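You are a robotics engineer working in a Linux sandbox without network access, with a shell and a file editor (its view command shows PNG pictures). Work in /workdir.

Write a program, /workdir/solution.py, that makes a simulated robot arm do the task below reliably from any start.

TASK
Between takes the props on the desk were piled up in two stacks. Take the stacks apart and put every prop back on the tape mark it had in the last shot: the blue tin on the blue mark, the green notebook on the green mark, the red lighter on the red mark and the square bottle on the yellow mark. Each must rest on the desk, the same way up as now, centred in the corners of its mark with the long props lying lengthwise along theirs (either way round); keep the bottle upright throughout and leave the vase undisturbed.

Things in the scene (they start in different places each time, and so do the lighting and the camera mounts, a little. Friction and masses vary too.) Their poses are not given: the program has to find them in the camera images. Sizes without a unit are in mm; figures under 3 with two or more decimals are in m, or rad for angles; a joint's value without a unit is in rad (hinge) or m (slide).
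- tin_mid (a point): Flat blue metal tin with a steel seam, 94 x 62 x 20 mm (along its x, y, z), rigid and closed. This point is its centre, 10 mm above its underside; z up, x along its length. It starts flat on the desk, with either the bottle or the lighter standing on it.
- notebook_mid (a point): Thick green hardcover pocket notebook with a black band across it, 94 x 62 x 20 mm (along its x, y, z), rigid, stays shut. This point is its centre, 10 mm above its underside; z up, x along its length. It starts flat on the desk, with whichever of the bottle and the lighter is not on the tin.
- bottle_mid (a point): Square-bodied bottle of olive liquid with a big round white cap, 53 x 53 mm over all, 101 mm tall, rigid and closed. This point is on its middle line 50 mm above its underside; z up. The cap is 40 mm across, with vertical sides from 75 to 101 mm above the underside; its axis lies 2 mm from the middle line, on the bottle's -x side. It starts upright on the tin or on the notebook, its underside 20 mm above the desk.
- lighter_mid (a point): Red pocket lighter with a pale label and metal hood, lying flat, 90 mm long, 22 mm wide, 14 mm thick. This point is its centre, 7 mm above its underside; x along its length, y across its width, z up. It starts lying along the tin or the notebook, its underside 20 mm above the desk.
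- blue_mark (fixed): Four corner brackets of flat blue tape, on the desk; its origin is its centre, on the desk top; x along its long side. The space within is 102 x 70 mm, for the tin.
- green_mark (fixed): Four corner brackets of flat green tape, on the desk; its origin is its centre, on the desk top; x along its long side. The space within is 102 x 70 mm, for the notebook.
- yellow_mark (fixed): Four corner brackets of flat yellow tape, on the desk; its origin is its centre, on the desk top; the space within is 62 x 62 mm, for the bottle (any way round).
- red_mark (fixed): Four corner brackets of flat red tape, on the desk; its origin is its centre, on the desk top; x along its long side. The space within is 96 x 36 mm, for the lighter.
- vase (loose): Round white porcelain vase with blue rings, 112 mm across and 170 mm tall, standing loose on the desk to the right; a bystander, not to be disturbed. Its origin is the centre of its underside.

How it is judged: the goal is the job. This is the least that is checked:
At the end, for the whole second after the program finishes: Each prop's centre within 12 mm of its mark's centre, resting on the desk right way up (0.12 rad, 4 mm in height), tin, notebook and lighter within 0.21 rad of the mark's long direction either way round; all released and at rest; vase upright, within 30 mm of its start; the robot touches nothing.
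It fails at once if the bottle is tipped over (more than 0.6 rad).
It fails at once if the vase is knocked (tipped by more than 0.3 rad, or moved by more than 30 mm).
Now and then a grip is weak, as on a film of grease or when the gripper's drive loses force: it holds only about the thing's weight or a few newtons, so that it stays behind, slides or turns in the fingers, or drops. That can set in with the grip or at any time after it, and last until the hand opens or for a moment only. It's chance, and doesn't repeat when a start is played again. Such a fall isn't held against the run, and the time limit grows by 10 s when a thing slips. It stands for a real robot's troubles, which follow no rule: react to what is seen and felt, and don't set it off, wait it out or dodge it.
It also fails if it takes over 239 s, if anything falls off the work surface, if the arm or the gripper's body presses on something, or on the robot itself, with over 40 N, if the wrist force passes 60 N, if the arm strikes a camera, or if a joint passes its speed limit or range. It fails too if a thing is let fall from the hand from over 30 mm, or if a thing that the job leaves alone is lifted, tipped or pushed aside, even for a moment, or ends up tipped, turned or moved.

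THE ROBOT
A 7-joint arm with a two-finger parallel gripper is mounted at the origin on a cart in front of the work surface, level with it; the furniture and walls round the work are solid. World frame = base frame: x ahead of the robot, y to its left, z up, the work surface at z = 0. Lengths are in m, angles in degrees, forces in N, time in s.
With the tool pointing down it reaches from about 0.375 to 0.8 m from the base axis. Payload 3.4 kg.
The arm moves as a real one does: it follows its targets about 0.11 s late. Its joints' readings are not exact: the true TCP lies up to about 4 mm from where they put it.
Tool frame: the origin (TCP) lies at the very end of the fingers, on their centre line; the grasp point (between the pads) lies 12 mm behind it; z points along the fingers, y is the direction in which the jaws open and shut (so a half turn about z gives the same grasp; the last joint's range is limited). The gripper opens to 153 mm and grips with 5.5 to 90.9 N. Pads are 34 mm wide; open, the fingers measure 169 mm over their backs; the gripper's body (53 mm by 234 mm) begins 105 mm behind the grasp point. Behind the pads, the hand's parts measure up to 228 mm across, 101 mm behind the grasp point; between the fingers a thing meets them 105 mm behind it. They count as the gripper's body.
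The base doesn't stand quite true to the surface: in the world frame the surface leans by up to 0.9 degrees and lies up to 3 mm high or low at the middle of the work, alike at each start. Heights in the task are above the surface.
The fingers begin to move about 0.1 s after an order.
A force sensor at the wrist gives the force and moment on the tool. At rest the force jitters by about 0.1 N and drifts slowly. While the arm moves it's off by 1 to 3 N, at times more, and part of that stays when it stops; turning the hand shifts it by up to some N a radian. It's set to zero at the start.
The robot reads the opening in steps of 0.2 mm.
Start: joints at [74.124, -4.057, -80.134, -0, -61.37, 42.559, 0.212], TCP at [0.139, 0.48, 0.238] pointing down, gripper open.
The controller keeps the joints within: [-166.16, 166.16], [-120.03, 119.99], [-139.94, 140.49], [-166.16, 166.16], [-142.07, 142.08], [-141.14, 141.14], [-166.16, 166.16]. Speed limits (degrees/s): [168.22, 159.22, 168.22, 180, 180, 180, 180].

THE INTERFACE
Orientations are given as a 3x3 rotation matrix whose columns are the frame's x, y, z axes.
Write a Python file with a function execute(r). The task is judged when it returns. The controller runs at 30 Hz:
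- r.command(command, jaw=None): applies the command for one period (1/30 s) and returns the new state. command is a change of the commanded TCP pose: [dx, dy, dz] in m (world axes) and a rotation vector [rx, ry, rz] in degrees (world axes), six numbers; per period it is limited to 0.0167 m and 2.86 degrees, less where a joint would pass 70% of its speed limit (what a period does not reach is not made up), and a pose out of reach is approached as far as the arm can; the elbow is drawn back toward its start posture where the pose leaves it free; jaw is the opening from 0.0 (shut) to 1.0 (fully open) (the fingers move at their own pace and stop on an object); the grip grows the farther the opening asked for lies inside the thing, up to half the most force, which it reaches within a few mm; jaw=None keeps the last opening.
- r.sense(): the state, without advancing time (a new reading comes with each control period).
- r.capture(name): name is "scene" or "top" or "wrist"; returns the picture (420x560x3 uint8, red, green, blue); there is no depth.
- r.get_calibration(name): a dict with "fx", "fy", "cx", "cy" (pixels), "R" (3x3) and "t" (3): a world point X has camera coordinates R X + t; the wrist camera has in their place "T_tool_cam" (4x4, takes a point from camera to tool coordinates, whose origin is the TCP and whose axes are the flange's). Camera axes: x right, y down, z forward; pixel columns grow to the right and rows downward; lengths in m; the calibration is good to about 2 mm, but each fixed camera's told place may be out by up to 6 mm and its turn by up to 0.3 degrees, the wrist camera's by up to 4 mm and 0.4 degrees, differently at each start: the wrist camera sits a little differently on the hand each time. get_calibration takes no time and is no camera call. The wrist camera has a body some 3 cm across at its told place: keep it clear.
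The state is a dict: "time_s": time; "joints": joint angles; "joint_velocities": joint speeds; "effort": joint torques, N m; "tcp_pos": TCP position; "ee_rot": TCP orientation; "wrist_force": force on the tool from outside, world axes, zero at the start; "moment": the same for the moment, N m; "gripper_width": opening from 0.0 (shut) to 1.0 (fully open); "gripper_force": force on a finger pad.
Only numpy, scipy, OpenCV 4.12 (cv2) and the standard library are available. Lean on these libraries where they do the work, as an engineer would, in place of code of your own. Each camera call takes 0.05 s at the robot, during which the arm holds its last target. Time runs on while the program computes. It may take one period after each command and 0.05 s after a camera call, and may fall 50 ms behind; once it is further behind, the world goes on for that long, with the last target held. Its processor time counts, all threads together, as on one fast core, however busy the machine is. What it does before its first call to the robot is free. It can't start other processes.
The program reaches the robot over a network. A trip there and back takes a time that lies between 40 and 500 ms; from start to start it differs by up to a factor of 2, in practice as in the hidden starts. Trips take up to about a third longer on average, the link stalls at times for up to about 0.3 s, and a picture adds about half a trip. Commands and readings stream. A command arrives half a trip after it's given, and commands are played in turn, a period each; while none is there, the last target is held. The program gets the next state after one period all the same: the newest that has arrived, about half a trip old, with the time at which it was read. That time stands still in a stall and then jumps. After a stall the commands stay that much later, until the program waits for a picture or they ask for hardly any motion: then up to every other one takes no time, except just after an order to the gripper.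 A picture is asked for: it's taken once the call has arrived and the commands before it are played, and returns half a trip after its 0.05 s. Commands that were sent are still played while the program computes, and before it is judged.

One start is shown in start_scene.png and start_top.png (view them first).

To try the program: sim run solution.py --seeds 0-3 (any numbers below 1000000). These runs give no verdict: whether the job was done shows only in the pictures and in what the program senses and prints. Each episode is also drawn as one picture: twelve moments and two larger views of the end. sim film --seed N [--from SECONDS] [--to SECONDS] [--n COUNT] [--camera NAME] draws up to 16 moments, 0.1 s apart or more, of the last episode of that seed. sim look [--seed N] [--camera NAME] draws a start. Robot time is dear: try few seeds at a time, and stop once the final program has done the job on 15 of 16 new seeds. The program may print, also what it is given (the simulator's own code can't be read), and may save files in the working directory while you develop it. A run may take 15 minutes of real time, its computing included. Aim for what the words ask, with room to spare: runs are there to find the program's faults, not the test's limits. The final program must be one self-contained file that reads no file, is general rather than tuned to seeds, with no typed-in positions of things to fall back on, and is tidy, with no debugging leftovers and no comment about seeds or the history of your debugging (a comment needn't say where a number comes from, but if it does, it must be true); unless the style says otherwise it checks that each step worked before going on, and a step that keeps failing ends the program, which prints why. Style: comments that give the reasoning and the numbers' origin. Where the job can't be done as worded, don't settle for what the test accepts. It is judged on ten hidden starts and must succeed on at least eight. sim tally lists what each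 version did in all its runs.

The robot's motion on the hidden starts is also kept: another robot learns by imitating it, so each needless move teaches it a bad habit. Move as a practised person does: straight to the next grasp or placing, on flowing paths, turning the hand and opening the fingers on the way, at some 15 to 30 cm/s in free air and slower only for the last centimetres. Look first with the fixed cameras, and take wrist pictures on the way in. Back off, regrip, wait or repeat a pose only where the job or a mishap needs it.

View /workdir/start_scene.png

View /workdir/start_top.png

```bash
cd /workdir; ls -la; sim --help; python3 -V; nproc
```

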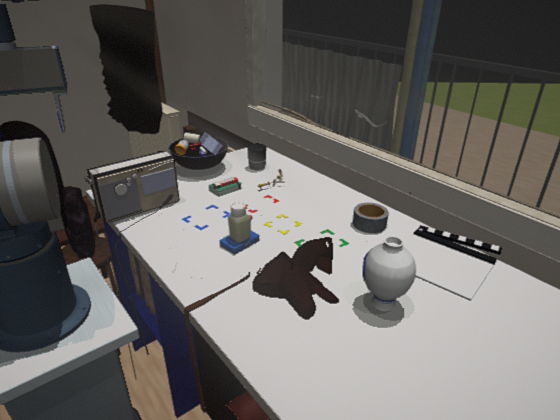

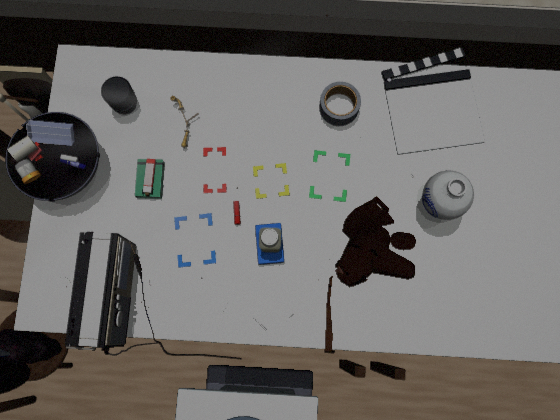

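```text
total 700
drwxr-xr-x  3 agent agent   4096 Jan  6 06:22 .
drwxr-xr-x 23 root  root    4096 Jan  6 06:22 ..
drwxr-xr-x  2 agent agent   4096 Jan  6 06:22 pics
-rw-r--r--  1 agent agent 338868 Jan  1  1970 start_scene.png
-rw-r--r--  1 agent agent 361812 Jan  1  1970 start_top.png
usage: sim [-h] {run,look,film,tally} ...

positional arguments:
  {run,look,film,tally}

options:
  -h, --help            show this help message and exit
Python 3.13.15
4
```

```bash
cd /workdir; for c in run look film tally; do sim $c --help; done; for s in 1 2 3 4 5 6; do sim look --seed $s --camera top; done; ls pics
```

```text
usage: sim run [-h] [--seeds SEEDS] [--film] program

positional arguments:
  program

options:
  -h, --help     show this help message and exit
  --seeds SEEDS
  --film
usage: sim look [-h] [--seed SEED] [--camera CAMERA]

options:
  -h, --help       show this help message and exit
  --seed SEED
  --camera CAMERA
usage: sim film [-h] [--seed SEED] [--from START] [--to STOP] [--n N]
                [--camera CAMERA]

options:
  -h, --help       show this help message and exit
  --seed SEED
  --from START
  --to STOP
  --n N
  --camera CAMERA
usage: sim tally [-h] [program]

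positional arguments:
  program

options:
  -h, --help  show this help message and exit
picture: /workdir/pics/look_1.png
picture: /workdir/pics/look_2.png
picture: /workdir/pics/look_3.png
picture: /workdir/pics/look_4.png
picture: /workdir/pics/look_5.png
picture: /workdir/pics/look_6.png
look_1.png
look_2.png
look_3.png
look_4.png
look_5.png
look_6.png
```

```bash
cd /workdir; python3 -c "
import cv2,numpy as np
ims=[cv2.imread(f'pics/look_{i}.png') for i in range(1,7)]
print(ims[0].shape)
cv2.imwrite('m.png',np.vstack([np.hstack(ims[:3]),np.hstack(ims[3:])]))"
```

View /workdir/m.png

```text
(420, 560, 3)
```

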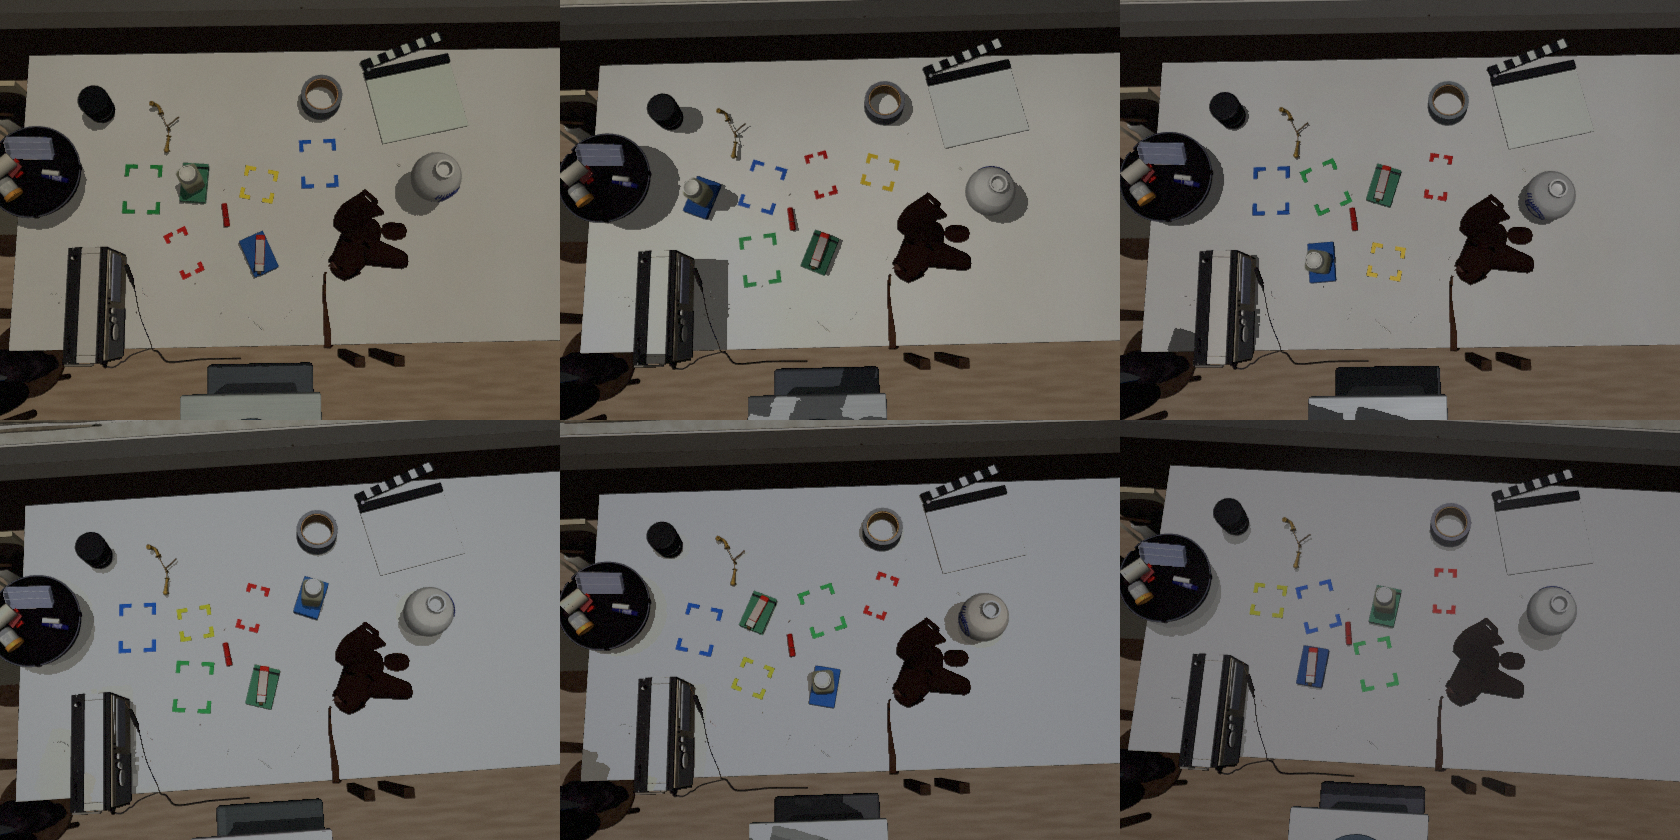

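```bash
cd /workdir; mkdir -p d; cat > probe.py <<'E'
import numpy as np, cv2, pickle, time, os
def execute(r):
    np.set_printoptions(precision=4,suppress=True)
    cal={n:r.get_calibration(n) for n in ('scene','top','wrist')}
    print(cal); s=r.sense(); print(s)
    ims={}
    for n in cal:
        ims[n]=r.capture(n); print(n,r.sense()['time_s'])
    pickle.dump((cal,ims,s),open('/workdir/d/p0_%d.pk'%len(os.listdir('/workdir/d')),'wb'))
E
sim run probe.py --seeds 1; ls d
```

```text
seed 1: ran (3.65 s)
  peaks (forces smoothed over 0.04 s; joint_speed as a share of its limit): {'wrist_N': 0.03, 'joint_speed': 0.0}
  printed:
    {'scene': {'fx': 419.28118521918464, 'fy': 419.28118521918464, 'cx': 280.8500784592678, 'cy': 211.33846581298323, 'R': array([[ 0.7935, -0.6086,  0.0004],
           [-0.2991, -0.3906, -0.8706],
           [ 0.53  ,  0.6907, -0.4919]]), 't': array([-0.5119,  0.2127,  0.8718])}, 'top': {'fx': 573.0847001926603, 'fy': 573.0847001926603, 'cx': 282.61250015464475, 'cy': 210.35115329270894, 'R': array([[-0.019 , -0.9998, -0.0033],
           [-0.9804,  0.0193, -0.196 ],
           [ 0.196 , -0.0005, -0.9806]]), 't': array([-0.0634,  0.5585,  1.2648])}, 'wrist': {'fx': 361.7022299467443, 'fy': 361.7022299467443, 'cx': 275.49182635580684, 'cy': 206.3266863206535, 'T_tool_cam': array([[ 0.0013,  0.9658,  0.2593, -0.0832],
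           [-1.    ,  0.0013,  0.0001,  0.0036],
           [-0.0002, -0.2593,  0.9658, -0.2066],
           [ 0.    ,  0.    ,  0.    ,  1.    ]])}}
    {'time_s': 0.0, 'joints': array([ 74.1233,  -4.0379, -80.1869,   0.0043, -61.3773,  42.5582,
             0.2119]), 'joint_velocities': array([-0.0451,  0.0037,  0.0244,  0.0528,  0.1189,  0.0887,  0.0207]), 'effort': array([  0.3079, -37.6864,  41.2702,  -1.7295,   3.2234,   0.0608,
             0.0232]), 'tcp_pos': array([0.1384, 0.48  , 0.2378]), 'ee_rot': array([[-0.2771, -0.9608, -0.0005],
           [-0.9608,  0.2771, -0.0014],
           [ 0.0015,  0.0001, -1.    ]]), 'wrist_force': array([0., 0., 0.]), 'moment': array([ 0.0025, -0.0058,  0.0017]), 'gripper_force': 0.0, 'gripper_width': 1.0003793328973183}
    scene 0.55
    top 1.3
    wrist 2.1083
1 run
p0_0.pk
```

```bash
cd /workdir; python3 -c "
import cv2,numpy as np,pickle
cal,ims,s=pickle.load(open('d/p0_0.pk','rb'))
a=cv2.resize(ims['top'][120:300,90:370],None,fx=4,fy=4,interpolation=cv2.INTER_CUBIC)
b=np.hstack([ims['scene'],ims['wrist']])
cv2.imwrite('m.png',np.vstack([a,b])[:,:,::-1])
c=cal['top']
def bp(u,v,z=0):
    d=c['R'].T@np.array([(u-c['cx'])/c['fx'],(v-c['cy'])/c['fy'],1]);o=-c['R'].T@c['t'];return (o+d*(z-o[2])/d[2]).round(3)
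for p in [(143,188),(195,183),(259,184),(318,163),(184,252),(258,254),(226,215),(128,265),(125,360),(82,175),(430,185),(320,100),(168,150)]: print(p,bp(*p))
"
```

View /workdir/m.png

```text
(143, 188) [0.63  0.263 0.   ]
(195, 183) [0.64  0.137 0.   ]
(259, 184) [ 0.634 -0.018  0.   ]
(318, 163) [ 0.684 -0.163  0.   ]
(184, 252) [0.472 0.161 0.   ]
(258, 254) [ 0.464 -0.014  0.   ]
(226, 215) [0.559 0.062 0.   ]
(128, 265) [0.444 0.293 0.   ]
(125, 360) [0.227 0.292 0.   ]
(82, 175) [0.666 0.412 0.   ]
(430, 185) [ 0.624 -0.432  0.   ]
(320, 100) [ 0.847 -0.173 -0.   ]
(168, 150) [0.725 0.204 0.   ]
```

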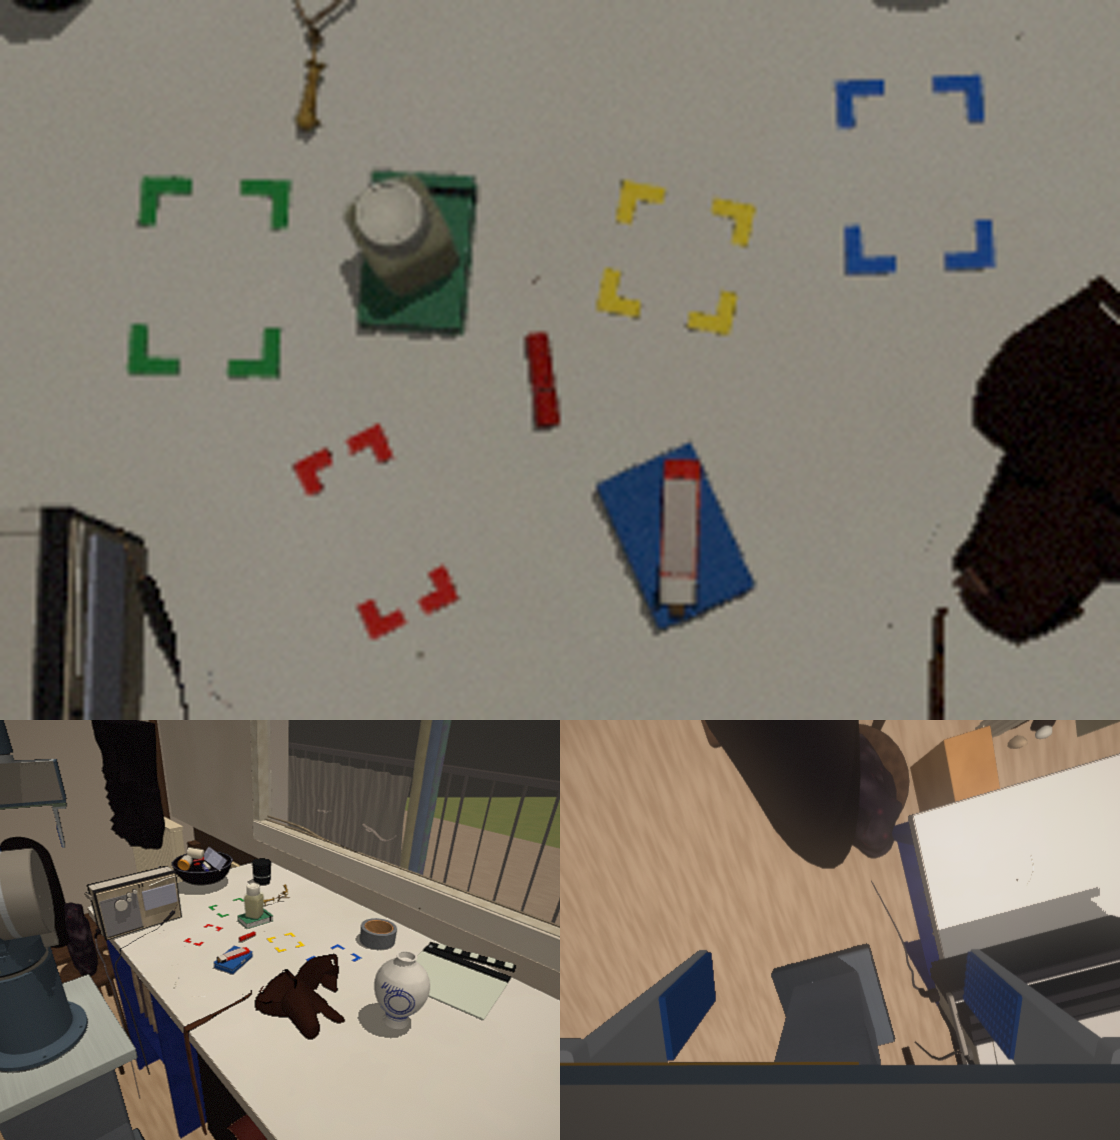

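```bash
cd /workdir; python3 -c "
import cv2,numpy as np,pickle
cal,ims,s=pickle.load(open('d/p0_0.pk','rb'))
g=lambda a:(255*(a/255.)**0.6).astype(np.uint8)
a=cv2.resize(g(ims['scene'][120:330,70:350]),None,fx=4,fy=4,interpolation=cv2.INTER_CUBIC)
b=cv2.resize(g(ims['top'][80:380,0:200]),None,fx=2.8,fy=2.8,interpolation=cv2.INTER_CUBIC)
cv2.imwrite('m.png',np.hstack([a,b])[:,:,::-1])
"
```

View /workdir/m.png

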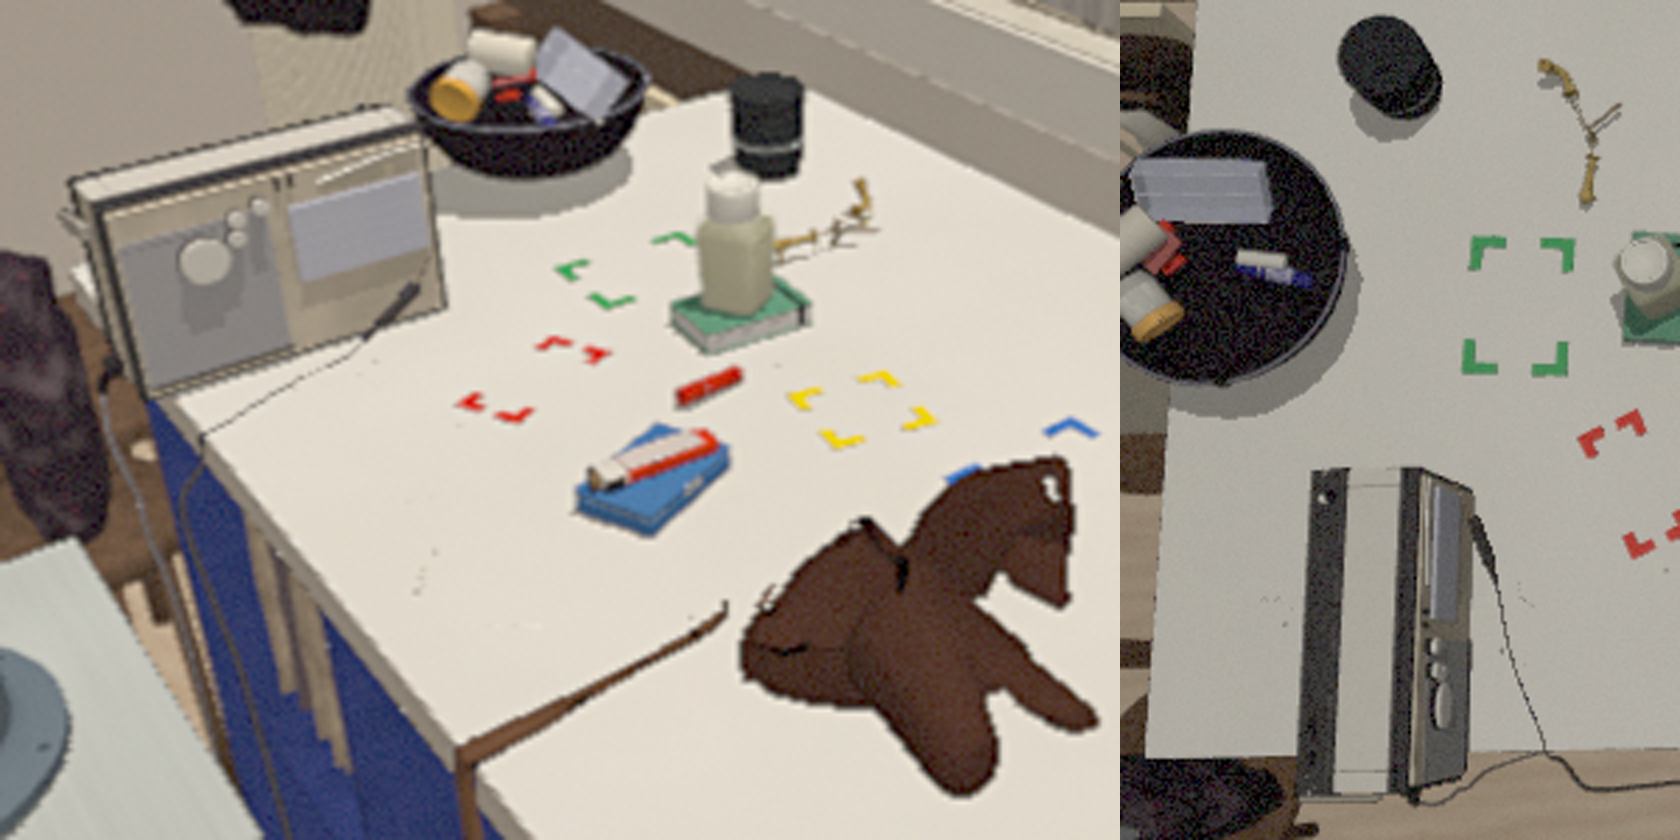

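```bash
cd /workdir; python3 -c "
import cv2,numpy as np,pickle
cal,ims,s=pickle.load(open('d/p0_0.pk','rb'))
def ray(c,u,v):
    d=c['R'].T@np.array([(u-c['cx'])/c['fx'],(v-c['cy'])/c['fy'],1]);return -c['R'].T@c['t'],d/np.linalg.norm(d)
def tri(a,b):
    A=0;B=0
    for o,d in (ray(cal['scene'],70+a[0]/4,120+a[1]/4),ray(cal['top'],(b[0]-1120)/2.8,80+b[1]/2.8)):
        P=np.eye(3)-np.outer(d,d);A=A+P;B=B+P@o
    return np.linalg.solve(A,B).round(3)
print('radio top far',tri((425,130),(1420,470)),'near',tri((100,212),(1410,790)),'base',tri((445,308),(1472,490)))
print('bowl',tri((580,140),(1345,260)), 'cap',tri((730,182),(1645,260)))
"
```

```text
radio top far [0.47  0.295 0.151] near [0.235 0.294 0.15 ] base [0.471 0.298 0.   ]
bowl [0.654 0.391 0.068] cap [0.636 0.133 0.121]
```

```bash
cd /workdir; cat > probe.py <<'E'
import numpy as np, cv2, pickle, time, os
from scipy.spatial.transform import Rotation as Ro
def Rd(yaw):
    c,s=np.cos(yaw),np.sin(yaw); return np.array([[-c,-s,0],[-s,c,0],[0,0,-1.]])
def execute(r):
    np.set_printoptions(precision=4,suppress=True)
    cal={n:r.get_calibration(n) for n in ('scene','top','wrist')}
    s=r.sense(); P=[s['tcp_pos'].copy(),s['ee_rot'].copy()]; log=[]; pics=[]
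    def step(p,R,jaw=None):
        d=np.r_[p-P[0],Ro.from_matrix(R@P[1].T).as_rotvec(degrees=True)]
        P[0],P[1]=p,R; s=r.command(d,jaw); log.append((p,R,jaw,s)); return s
    def go(p,yaw,jaw=None,v=0.2):
        p=np.array(p,float);p0,R0=P[0].copy(),P[1].copy(); w=Ro.from_matrix(Rd(np.radians(yaw))@R0.T).as_rotvec()
        n=int(30*max(np.linalg.norm(p-p0)/v,np.linalg.norm(w)/0.7,0.6))
        for i in range(1,n+1):
            t=i/n;u=t**3*(10-15*t+6*t*t); step(p0+(p-p0)*u,Ro.from_rotvec(w*u).as_matrix()@R0,jaw)
    def hold(n,jaw=None):
        for i in range(n): s=step(P[0],P[1],jaw)
        return s
    def pic(n='wrist'):
        hold(5); t=r.sense()['time_s']; im=r.capture(n); s=r.sense(); pics.append((n,im,s)); print(n,t,s['time_s'],s['tcp_pos']-P[0],s['wrist_force'],s['gripper_width'],s['joints'])
    pic('top');pic()
    go([0.55,0.06,0.24],0);pic()
    go([0.636,0.133,0.16],0,0.55);pic();pic('scene')
    go([0.464,-0.014,0.16],0,0.4);go([0.464,-0.014,0.08],0,0.4);pic();pic('scene')
    go([0.634,-0.018,0.06],-10,0.0);pic()
    go([0.634,-0.018,0.012],-10,0.0); f0=hold(20)['wrist_force'][2]
    for i in range(200):
        s=step(P[0]-[0,0,0.0001],P[1])
        if s['wrist_force'][2]-f0>6: break
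    s=hold(20);print('touch',P[0],s['tcp_pos'],s['wrist_force'],f0)
    go([0.634,-0.018,0.08],-10,1.0);pic()
    pickle.dump((cal,pics,log),open('/workdir/d/p1.pk','wb'))
E
sim run probe.py --seeds 1; python3 -c "
import cv2,numpy as np,pickle
cal,pics,log=pickle.load(open('d/p1.pk','rb'))
I=[p[1] for p in pics[2:8]]
cv2.imwrite('m.png',np.vstack([np.hstack(I[:3]),np.hstack(I[3:])])[:,:,::-1])
for p,R,j,s in log:
    if p[2]<0.006 : print(round(s['time_s'],2),(p[2]*1e3).round(2),(s['tcp_pos'][2]*1e3).round(2),s['wrist_force'].round(1))
" | tail -60
```

View /workdir/m.png

```text
seed 1: ran (23.71 s)
  peaks (forces smoothed over 0.04 s; joint_speed as a share of its limit): {'wrist_N': 24.96, 'joint_speed': 0.41}
  printed:
    top 0.0 0.7333 [-0. -0. -0.] [-0.0089  0.0292 -0.0004] 1.0003793328973183 [ 74.1235  -4.0379 -80.187    0.0042 -61.3774  42.5583   0.2119]
    wrist 0.9083 1.675 [-0. -0.  0.] [-0.059   0.0257 -0.0676] 1.0003793328973183 [ 74.1235  -4.0382 -80.187    0.0045 -61.3776  42.5581   0.2119]
    wrist 4.7917 5.5833 [0.     0.0005 0.0007] [-1.1103  0.2702  0.1928] 1.0003793328973183 [  6.4897   4.6065 -71.97    -0.0223 -57.19    46.1497   6.4681]
    wrist 6.4167 7.2083 [0.0002 0.0003 0.0027] [-1.1829 -0.1214 -0.0094] 0.5501046435578809 [ 11.9922  21.0338 -63.529    0.0037 -48.2521  46.9465  12.022 ]
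    scene 7.375 8.1333 [0.0002 0.0003 0.0007] [-1.0568  0.0651  0.1328] 0.5501046435578809 [ 12.0142  21.2727 -63.4606  -0.02   -48.2483  46.9463  12.0218]
    wrist 10.0417 10.8333 [0.0015 0.0006 0.002 ] [-1.0744  0.238  -0.0209] 0.40035971223021577 [  -1.4183   -7.4908 -101.0845   -0.0067  -59.0676   27.0943   -1.4457]
    scene 11.0 11.7833 [0.0003 0.0004 0.0008] [-0.866   0.0416 -0.1947] 0.40035971223021577 [  -1.447    -7.4908 -101.2229   -0.0021  -59.0557   27.0942   -1.4459]
    wrist 12.8083 13.575 [-0.0007  0.0002  0.0014] [-1.1315  0.144   0.1815] 0.0031196860693263567 [ -1.4426  21.2837 -74.4204  -0.002  -46.4653  37.724    8.59  ]
    touch [ 0.634  -0.018  -0.0033] [ 0.6342 -0.0176 -0.0005] [-7.574   0.3232 24.1105] -0.050593051984945646
    wrist 21.3667 22.1667 [-0.0013  0.0004 -0.0013] [-1.042   0.2578 -0.044 ] 0.9993394375408763 [ -1.4102  20.9794 -72.6593  -0.0167 -47.9377  38.5522   8.5946]
seed 1 drawn, picture: /workdir/pics/film_2_1.png
1 run
18.77 0.2 2.67 [-1.2  0.1  0.1]
18.81 0.1 2.57 [-1.1  0.1  0. ]
18.83 0.0 2.5 [-1.3  0.2  0.1]
18.87 -0.1 2.4 [-1.1  0.   0.2]
18.9 -0.2 2.3 [-1.1 -0.   0.2]
18.93 -0.3 2.19 [-1.1 -0.   0.2]
18.97 -0.4 2.08 [-1.1 -0.   0.1]
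19.0 -0.5 1.97 [-1.1  0.   0. ]
19.04 -0.6 1.83 [-1.2 -0.1 -0. ]
19.07 -0.7 1.77 [-1.2 -0.1  0. ]
19.09 -0.8 1.7 [-1.1 -0.1  0.1]
19.14 -0.9 1.55 [-1.1 -0.1  0.1]
19.18 -1.0 1.44 [-1.2 -0.1  0.2]
19.21 -1.1 1.34 [-1.2 -0.   0.1]
19.23 -1.2 1.27 [-1.  -0.1  0.1]
19.27 -1.3 1.16 [-1.1 -0.1  0.1]
19.3 -1.4 1.05 [-1.1 -0.   0. ]
19.35 -1.5 0.89 [-1.   0.1 -0. ]
19.38 -1.6 0.8 [-1.  0.  0.]
19.41 -1.7 0.73 [-1. -0.  0.]
19.44 -1.8 0.66 [-1.  0.  0.]
19.48 -1.9 0.57 [-1.  0.  0.]
19.51 -2.0 0.48 [-1.   0.   0.1]
19.54 -2.1 0.37 [-1.1 -0.2  0. ]
19.57 -2.2 0.29 [-1. -0.  0.]
19.61 -2.3 0.16 [-1.1 -0.   0. ]
19.64 -2.4 0.04 [-1.2 -0.1  0.2]
19.68 -2.5 -0.06 [-1.3 -0.   0.1]
19.69 -2.6 -0.11 [-1.2 -0.1  0.2]
19.73 -2.7 -0.21 [-1.3  0.1  0. ]
19.77 -2.8 -0.33 [-1.6 -0.1  2.8]
19.81 -2.9 -0.35 [-2.1 -0.1  4.5]
19.84 -3.0 -0.35 [-2.3 -0.   4.6]
19.87 -3.1 -0.35 [-2.3  0.1  4.7]
19.9 -3.2 -0.36 [-2.7  0.1  5.6]
19.94 -3.3 -0.38 [-3.1  0.1  7.5]
19.97 -3.3 -0.39 [-3.2  0.2  8.4]
20.0 -3.3 -0.39 [-3.5  0.2  9.2]
20.05 -3.3 -0.4 [-3.9  0.1 10.4]
20.07 -3.3 -0.41 [-4.1  0.1 11.1]
20.11 -3.3 -0.42 [-4.3  0.2 12.2]
20.14 -3.3 -0.42 [-4.7  0.1 13.2]
20.18 -3.3 -0.43 [-4.9  0.2 14.2]
20.21 -3.3 -0.44 [-5.1  0.2 15.1]
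20.23 -3.3 -0.44 [-5.3  0.3 15.7]
20.27 -3.3 -0.45 [-5.6  0.3 16.7]
20.31 -3.3 -0.45 [-5.9  0.2 18. ]
20.34 -3.3 -0.46 [-6.1  0.3 18.8]
20.38 -3.3 -0.46 [-6.4  0.2 19.5]
20.39 -3.3 -0.46 [-6.4  0.2 19.9]
20.45 -3.3 -0.47 [-7.   0.3 21.9]
20.48 -3.3 -0.48 [-7.4  0.3 23.6]
20.49 -3.3 -0.48 [-7.4  0.3 23.9]
20.52 -3.3 -0.49 [-7.5  0.3 24.1]
20.57 -3.3 -0.49 [-7.6  0.3 24.1]
20.61 -3.3 -0.49 [-7.6  0.3 24.1]
20.64 -3.17 -0.49 [-7.5  0.4 24.1]
20.68 -2.34 -0.48 [-7.5  0.3 24.1]
20.7 -0.34 -0.49 [-7.5  0.3 24.2]
20.73 3.07 -0.49 [-7.5  0.3 24.2]
```

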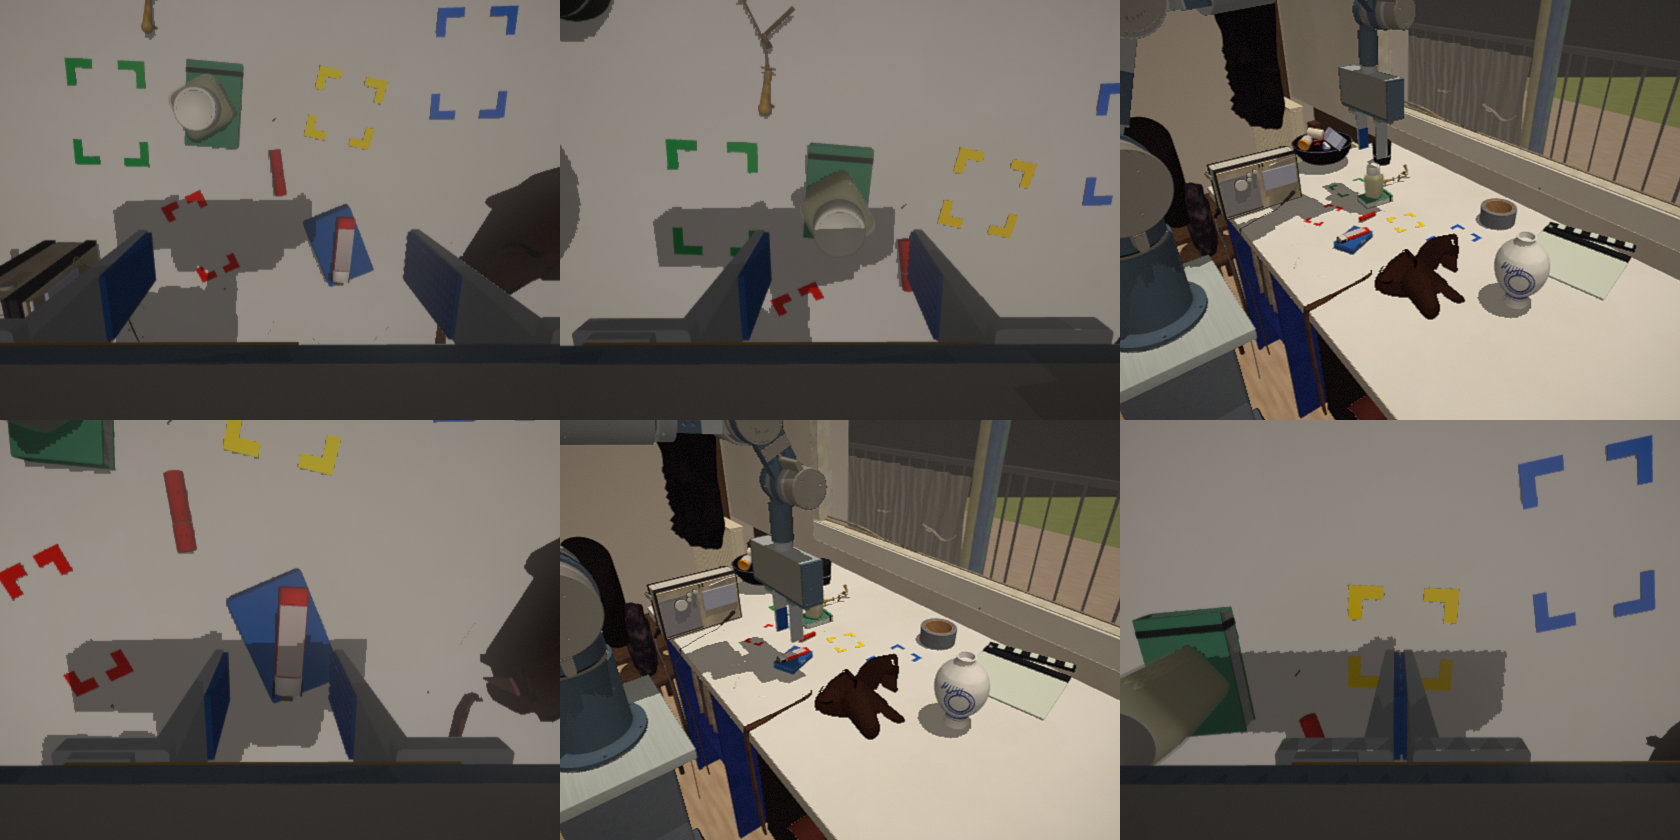

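```bash
cd /workdir; python3 -c "
import cv2,numpy as np,pickle
from scipy.spatial.transform import Rotation as Ro
np.set_printoptions(precision=1,suppress=True,linewidth=150)
cal,pics,log=pickle.load(open('d/p1.pk','rb'))
for p,R,j,s in log:
    if 8.1<s['time_s']<10.2 or 13.5<s['time_s']<15.2: print(round(s['time_s'],2),(p*1e3),(s['tcp_pos']*1e3),s['wrist_force'],round(s['gripper_width'],3),Ro.from_matrix(s['ee_rot']@R.T).as_rotvec(degrees=True))
for n,im,s in pics: print(n,s['time_s'],s['joint_velocities'])
Z=lambda a:cv2.resize(a,(560,560),interpolation=cv2.INTER_CUBIC)
I=[Z(pics[2][1][45:165,140:260]),Z(pics[3][1][130:270,210:350]),Z(pics[5][1][145:295,210:360]),Z(pics[1][1][220:350,70:200]),Z(pics[8][1][220:350,370:500]),Z(pics[8][1][130:350,0:220])]
cv2.imwrite('m.png',(np.vstack([np.hstack(I[:3]),np.hstack(I[3:])])[:,:,::-1]*1.4).clip(0,255))
"
```

View /workdir/m.png

```text
8.19 [636. 133. 160.] [636.1 133.4 160.7] [-1.1  0.1  0.2] 0.55 [-0.  -0.1 -0. ]
8.23 [635.7 132.7 160. ] [636.1 133.4 160.7] [-1.   0.1  0.1] 0.55 [-0.  -0.1 -0. ]
8.27 [634.9 132.  160. ] [636.1 133.4 160.7] [-1.1  0.   0.1] 0.55 [-0.  -0.1 -0. ]
8.3 [633.5 130.8 160. ] [636.1 133.4 160.7] [-1.1  0.   0.2] 0.55 [-0.  -0.1 -0. ]
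8.33 [631.3 129.  160. ] [636.1 133.4 160.7] [-1.   0.   0.2] 0.55 [-0.  -0.1 -0. ]
8.38 [628.3 126.4 160. ] [636.1 133.4 160.7] [-1.1  0.   0.2] 0.55 [-0.  -0.1 -0. ]
8.41 [624.4 123.1 160. ] [636.1 133.4 160.7] [-1.1  0.1  0.1] 0.55 [-0.  -0.1 -0. ]
8.43 [619.5 118.9 160. ] [636.1 133.4 160.7] [-1.   0.1  0.1] 0.55 [-0.  -0.1 -0. ]
8.47 [613.8 114.  160. ] [636.1 133.4 160.7] [-1.   0.   0.1] 0.55 [-0.  -0.1 -0. ]
8.51 [607.3 108.4 160. ] [636.1 133.4 160.7] [-1.1 -0.   0.2] 0.55 [-0.  -0.1 -0. ]
8.53 [599.9 102.1 160. ] [636.1 133.4 160.7] [-1.1  0.   0.1] 0.55 [-0.  -0.1 -0. ]
8.56 [591.8  95.3 160. ] [636.1 133.4 160.7] [-1.1 -0.1  0.1] 0.55 [-0.  -0.1 -0. ]
8.57 [583.2  87.9 160. ] [636.1 133.4 160.7] [-1.1 -0.   0.1] 0.55 [-0.  -0.1 -0. ]
8.61 [574.1  80.1 160. ] [636.1 133.4 160.7] [-1.1  0.   0.2] 0.55 [-0.  -0.1 -0. ]
8.66 [564.6  72.  160. ] [636.1 133.4 160.7] [-1.1 -0.   0.2] 0.55 [-0.  -0.1 -0. ]
8.69 [554.9  63.7 160. ] [636.1 133.4 160.7] [-1.1  0.   0.2] 0.55 [-0.  -0.1 -0. ]
8.72 [545.1  55.3 160. ] [636.1 133.4 160.7] [-1.   0.1  0.2] 0.55 [-0.  -0.1 -0. ]
8.74 [535.4  47.  160. ] [636.1 133.4 160.7] [-1.1  0.   0.2] 0.55 [-0.  -0.1 -0. ]
8.8 [525.9  38.9 160. ] [636.2 133.4 160.7] [-0.7  0.2  0.1] 0.519 [ 0.  -0.1  0. ]
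8.83 [516.8  31.1 160. ] [636.  133.2 160.6] [-0.3  0.4  0.3] 0.481 [ 0.  -0.1  0. ]
8.87 [508.2  23.7 160. ] [635.2 132.7 160.6] [-0.4  0.7  0.3] 0.442 [ 0.  -0.2  0.1]
8.9 [500.1  16.9 160. ] [633.8 131.5 160.5] [-0.2  0.8 -0.3] 0.421 [ 0.  -0.2  0.1]
8.93 [492.7  10.6 160. ] [631.4 129.6 160.4] [-0.2  1.3 -0.6] 0.411 [ 0.  -0.2  0.1]
8.95 [486.2   5.  160. ] [630.  128.3 160.4] [-0.1  1.3 -0.3] 0.408 [ 0.  -0.2  0.1]
9.01 [480.5   0.1 160. ] [622.9 122.3 160.2] [-0.   1.1 -0.7] 0.402 [ 0.  -0.2  0.2]
9.03 [475.6  -4.1 160. ] [619.  119.  160.2] [ 0.2  0.9 -0.3] 0.401 [ 0.  -0.2  0.2]
9.07 [471.7  -7.4 160. ] [613.  113.9 160.1] [ 0.3  1.  -0.2] 0.4 [ 0.  -0.1  0.2]
9.09 [468.7 -10.  160. ] [607.9 109.6 160. ] [-0.2  0.9 -0.5] 0.4 [ 0.  -0.1  0.2]
9.12 [466.5 -11.8 160. ] [602.3 104.9 160. ] [-0.2  0.9  0.2] 0.4 [ 0.  -0.1  0.2]
9.17 [465.1 -13.  160. ] [590.5  95.4 159.9] [-2.3 -0.7 -0.1] 0.4 [-0.   0.   0.1]
9.19 [464.3 -13.7 160. ] [585.2  91.1 159.9] [-1.4 -0.2  0.5] 0.4 [-0.   0.1  0.1]
9.22 [464. -14. 160.] [580.3  86.9 159.9] [-0.5  0.9  0.3] 0.4 [-0.   0.1  0.1]
9.27 [464. -14. 160.] [570.   77.6 160. ] [ 0.3  1.5 -0.4] 0.4 [-0.  -0.1  0.2]
9.3 [464.  -14.  159.9] [561.9  70.3 160.2] [0.8 1.5 0.1] 0.4 [-0.  -0.1  0.2]
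9.32 [464.  -14.  159.1] [555.1  64.4 160.3] [-0.3  0.7  0.1] 0.4 [-0.  -0.1  0.2]
9.38 [464.  -14.  157.2] [540.5  52.1 160.4] [-1.4 -0.5 -0.1] 0.4 [-0.  -0.1  0.2]
9.4 [464.  -14.  153.9] [533.   45.8 160.4] [-1.5  0.3 -0.6] 0.4 [-0.  -0.   0.1]
9.43 [464.  -14.  149.2] [525.5  39.7 160.3] [-1.6  0.1 -0. ] 0.4 [-0.   0.   0.1]
9.47 [464.  -14.  143.2] [511.3  27.9 160.1] [-2.3 -0.6 -0.4] 0.4 [-0.   0.   0.1]
9.51 [464.  -14.  136.1] [502.6  20.6 160.1] [-2.3 -0.6 -0.3] 0.4 [-0.   0.1  0. ]
9.54 [464.  -14.  128.3] [494.7  13.9 160.1] [-2.2 -0.4  0.1] 0.4 [-0.   0.1 -0. ]
9.56 [464. -14. 120.] [491.   10.8 160.1] [-1.9 -0.2  0.2] 0.4 [-0.  0. -0.]
9.57 [464.  -14.  111.7] [489.3   9.4 160.1] [-2.1 -0.4  0.4] 0.4 [-0.  0. -0.]
9.6 [464.  -14.  103.9] [483.    3.9 160.2] [-2.5 -0.4  0.4] 0.4 [-0.   0.  -0.1]
9.67 [464.  -14.   96.8] [473.1  -4.9 160.5] [-1.9 -1.2 -0. ] 0.4 [-0.  -0.  -0.2]
9.69 [464.  -14.   90.8] [470.4  -7.4 160.6] [-1.7 -0.8  0.3] 0.4 [-0.  -0.  -0.2]
9.74 [464.  -14.   86.1] [466.4 -11.1 160.8] [-2.  -1.   0.4] 0.4 [-0.  -0.1 -0.2]
9.77 [464.  -14.   82.8] [465.2 -12.3 160.9] [-2.2 -0.8  0.4] 0.4 [-0.  -0.1 -0.2]
9.78 [464.  -14.   80.9] [464.7 -12.9 160.9] [-2.2 -1.   0.4] 0.4 [-0.  -0.1 -0.2]
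9.82 [464.  -14.   80.1] [464.2 -13.6 161. ] [-1.7 -0.6  0.3] 0.4 [-0.  -0.1 -0.2]
9.87 [464. -14.  80.] [464.4 -13.9 161. ] [-1.4 -0.2  0.2] 0.4 [-0.  -0.2 -0.1]
9.89 [464. -14.  80.] [464.8 -13.9 160.8] [-1.1 -0.2  0.6] 0.4 [-0.  -0.2 -0.1]
9.93 [464. -14.  80.] [465.3 -13.8 160.1] [-1.5  0.   0.7] 0.4 [-0.  -0.2 -0. ]
9.95 [464. -14.  80.] [465.8 -13.8 159.2] [-1.4  0.1  1.1] 0.4 [-0.  -0.3 -0. ]
10.0 [464. -14.  80.] [467.  -13.7 155.7] [-0.6  0.3  1.6] 0.4 [-0.  -0.4  0. ]
10.04 [464. -14.  80.] [467.8 -13.6 150.7] [-0.2 -0.   2.4] 0.4 [-0.  -0.5  0. ]
13.62 [634.  -18.   59.9] [633.6 -17.8  61.5] [-1.1  0.1  0.1] 0.003 [-0.  -0.1 -0. ]
13.64 [634.  -18.   59.4] [633.8 -17.7  61.6] [-1.   0.2 -0.1] 0.003 [-0.  -0.1 -0. ]
13.68 [634.  -18.   58.3] [633.9 -17.7  61.5] [-1.   0.1  0.1] 0.003 [-0.  -0.1 -0. ]
13.68 [634.  -18.   56.3] [634.  -17.7  61.5] [-1.   0.2 -0. ] 0.003 [-0.  -0.1 -0. ]
13.72 [634.  -18.   53.5] [634.  -17.6  61.4] [-1.2  0.2 -0.1] 0.003 [-0.  -0.1 -0. ]
13.77 [634.  -18.   49.9] [634.  -17.6  61.1] [-1.   0.3 -0.1] 0.003 [-0.  -0.1 -0. ]
13.81 [634.  -18.   45.7] [634.  -17.6  61. ] [-1.   0.2 -0.2] 0.003 [-0.  -0.1 -0. ]
13.84 [634. -18.  41.] [634.  -17.5  60.8] [-1.1  0.2 -0.3] 0.003 [-0.  -0.1 -0. ]
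13.84 [634. -18.  36.] [634.  -17.5  60.8] [-1.1  0.2 -0.3] 0.003 [-0.  -0.1 -0. ]
13.88 [634. -18.  31.] [634.  -17.5  60.7] [-1.   0.2 -0.1] 0.003 [-0.  -0.1 -0. ]
13.95 [634.  -18.   26.3] [634.  -17.5  60.6] [-1.2  0.3 -0.2] 0.003 [-0.  -0.1 -0. ]
13.97 [634.  -18.   22.1] [634.  -17.5  60.6] [-1.   0.2 -0.1] 0.003 [-0.  -0.1 -0. ]
14.01 [634.  -18.   18.5] [634.  -17.5  60.6] [-1.1  0.3 -0.2] 0.003 [-0.  -0.1 -0. ]
14.04 [634.  -18.   15.7] [634.  -17.5  60.6] [-1.1  0.3 -0.1] 0.003 [-0.  -0.1 -0. ]
14.07 [634.  -18.   13.7] [634.  -17.5  60.6] [-1.1  0.4 -0.1] 0.003 [-0.  -0.1 -0. ]
14.11 [634.  -18.   12.6] [634.1 -17.5  60.6] [-1.1  0.3 -0.1] 0.003 [-0.  -0.1 -0. ]
14.14 [634.  -18.   12.1] [634.1 -17.5  60.7] [-1.2  0.3 -0.1] 0.003 [-0.  -0.1 -0. ]
14.17 [634. -18.  12.] [634.1 -17.5  60.6] [-1.   0.3  0.1] 0.003 [-0.  -0.1 -0. ]
14.2 [634. -18.  12.] [634.  -17.5  60.5] [-1.3  0.3  0.2] 0.003 [-0.  -0.1 -0. ]
14.24 [634. -18.  12.] [634.4 -17.5  60. ] [-1.4  0.3  0.9] 0.003 [-0.  -0.1 -0. ]
14.28 [634. -18.  12.] [635.  -17.5  59.1] [-1.4  0.2  1.3] 0.003 [-0.  -0.2 -0. ]
14.31 [634. -18.  12.] [635.6 -17.5  57.4] [-0.8  0.1  0.9] 0.003 [-0.  -0.3 -0. ]
14.32 [634. -18.  12.] [635.7 -17.5  56.9] [-0.9  0.3  0.9] 0.003 [-0.  -0.3 -0. ]
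14.35 [634. -18.  12.] [635.9 -17.5  54.3] [-1.1  0.1  1.3] 0.003 [-0.  -0.3 -0. ]
14.39 [634. -18.  12.] [635.9 -17.5  50.1] [-1.2  0.1  1.5] 0.003 [-0.  -0.3 -0. ]
14.45 [634. -18.  12.] [635.5 -17.6  42.3] [-1.5  0.8  0.5] 0.003 [-0.  -0.3  0. ]
14.47 [634. -18.  12.] [635.2 -17.6  38.4] [-1.4  0.9  0.4] 0.003 [-0.  -0.2  0. ]
14.51 [634. -18.  12.] [634.5 -17.5  32.9] [-1.1  0.7 -0.5] 0.003 [-0.  -0.1  0. ]
14.54 [634. -18.  12.] [633.6 -17.5  27.4] [-1.1  0.6 -0.4] 0.003 [-0. -0.  0.]
14.57 [634. -18.  12.] [632.7 -17.5  22.3] [-1.6  0.8 -0.9] 0.003 [-0.   0.1 -0. ]
14.6 [634. -18.  12.] [632.  -17.5  18.9] [-0.9  0.5 -1.4] 0.003 [-0.   0.2 -0. ]
14.64 [634. -18.  12.] [631.1 -17.5  14.2] [-1.4  0.4 -0.9] 0.003 [-0.   0.3 -0. ]
14.68 [634. -18.  12.] [630.7 -17.4  11.7] [-1.2  0.3 -1.5] 0.003 [ 0.   0.4 -0. ]
14.72 [634. -18.  12.] [630.7 -17.4  10. ] [-1.5  0.1 -1.1] 0.003 [ 0.   0.4 -0. ]
14.73 [634. -18.  12.] [630.9 -17.5   9.8] [-1.6  0.2 -1. ] 0.003 [-0.   0.3 -0. ]
14.75 [634. -18.  12.] [631.2 -17.5   9.8] [-1.1  0.1 -0.7] 0.003 [-0.   0.3 -0. ]
14.82 [634. -18.  12.] [632.5 -17.5  10.6] [-1.2  0.1 -0.2] 0.003 [-0.   0.1 -0. ]
14.83 [634. -18.  12.] [632.8 -17.5  11. ] [-1.1  0.3 -0.1] 0.003 [-0.   0.1 -0. ]
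14.86 [634.  -18.   11.9] [633.4 -17.5  11.5] [-1.1  0.2  0.3] 0.003 [-0.  0. -0.]
14.92 [634.  -18.   11.8] [634.4 -17.6  12.6] [-1.2  0.4  0.2] 0.003 [-0.  -0.1  0. ]
14.94 [634.  -18.   11.7] [634.7 -17.6  12.9] [-1.3  0.1  0.1] 0.003 [-0.  -0.1  0. ]
14.97 [634.  -18.   11.6] [634.9 -17.6  13.2] [-1.2  0.1  0.3] 0.003 [-0.  -0.2  0. ]
15.01 [634.  -18.   11.5] [635.1 -17.6  13.4] [-1.1 -0.   0.1] 0.003 [-0.  -0.2  0. ]
15.04 [634.  -18.   11.4] [635.2 -17.6  13.4] [-1.2  0.1  0. ] 0.003 [-0.  -0.2 -0. ]
15.08 [634.  -18.   11.3] [635.2 -17.6  13.4] [-1.2  0.  -0. ] 0.003 [-0.  -0.2  0. ]
15.1 [634.  -18.   11.2] [635.2 -17.6  13.4] [-1.1 -0.1  0.1] 0.003 [-0.  -0.2  0. ]
15.13 [634.  -18.   11.1] [635.2 -17.6  13.4] [-1.2  0.   0.1] 0.003 [-0.  -0.2  0. ]
15.15 [634. -18.  11.] [635.2 -17.6  13.4] [-1.2 -0.  -0. ] 0.003 [-0.  -0.2 -0. ]
15.18 [634.  -18.   10.9] [635.1 -17.6  13.4] [-1.2  0.  -0.1] 0.003 [-0.  -0.2  0. ]
top 0.7333 [ 0.  -0.  -0.   0.1  0.   0.  -0. ]
wrist 1.675 [ 0. -0. -0.  0. -0. -0. -0.]
wrist 5.5833 [-0.1  0.2  0.1 -0.  -0.  -0.  -0. ]
wrist 7.2083 [ 0.1  0.8 -0.  -0.  -0.   0.  -0.1]
scene 8.1333 [ 0.1 -0.1  0.  -0.  -0.   0.1 -0. ]
wrist 10.8333 [-0.1 -0.  -0.7  0.1 -0.   0.  -0.1]
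scene 11.7833 [ 0. -0.  0.  0.  0. -0. -0.]
wrist 13.575 [ 0.1  0.5  1.1 -0.   0.1  0.  -0. ]
wrist 22.1667 [ 0.   0.   0.7  0.  -0.   0.   0. ]
[ WARN:0@0.332] global loadsave.cpp:1063 imwrite_ Unsupported depth image for selected encoder is fallbacked to CV_8U.
```

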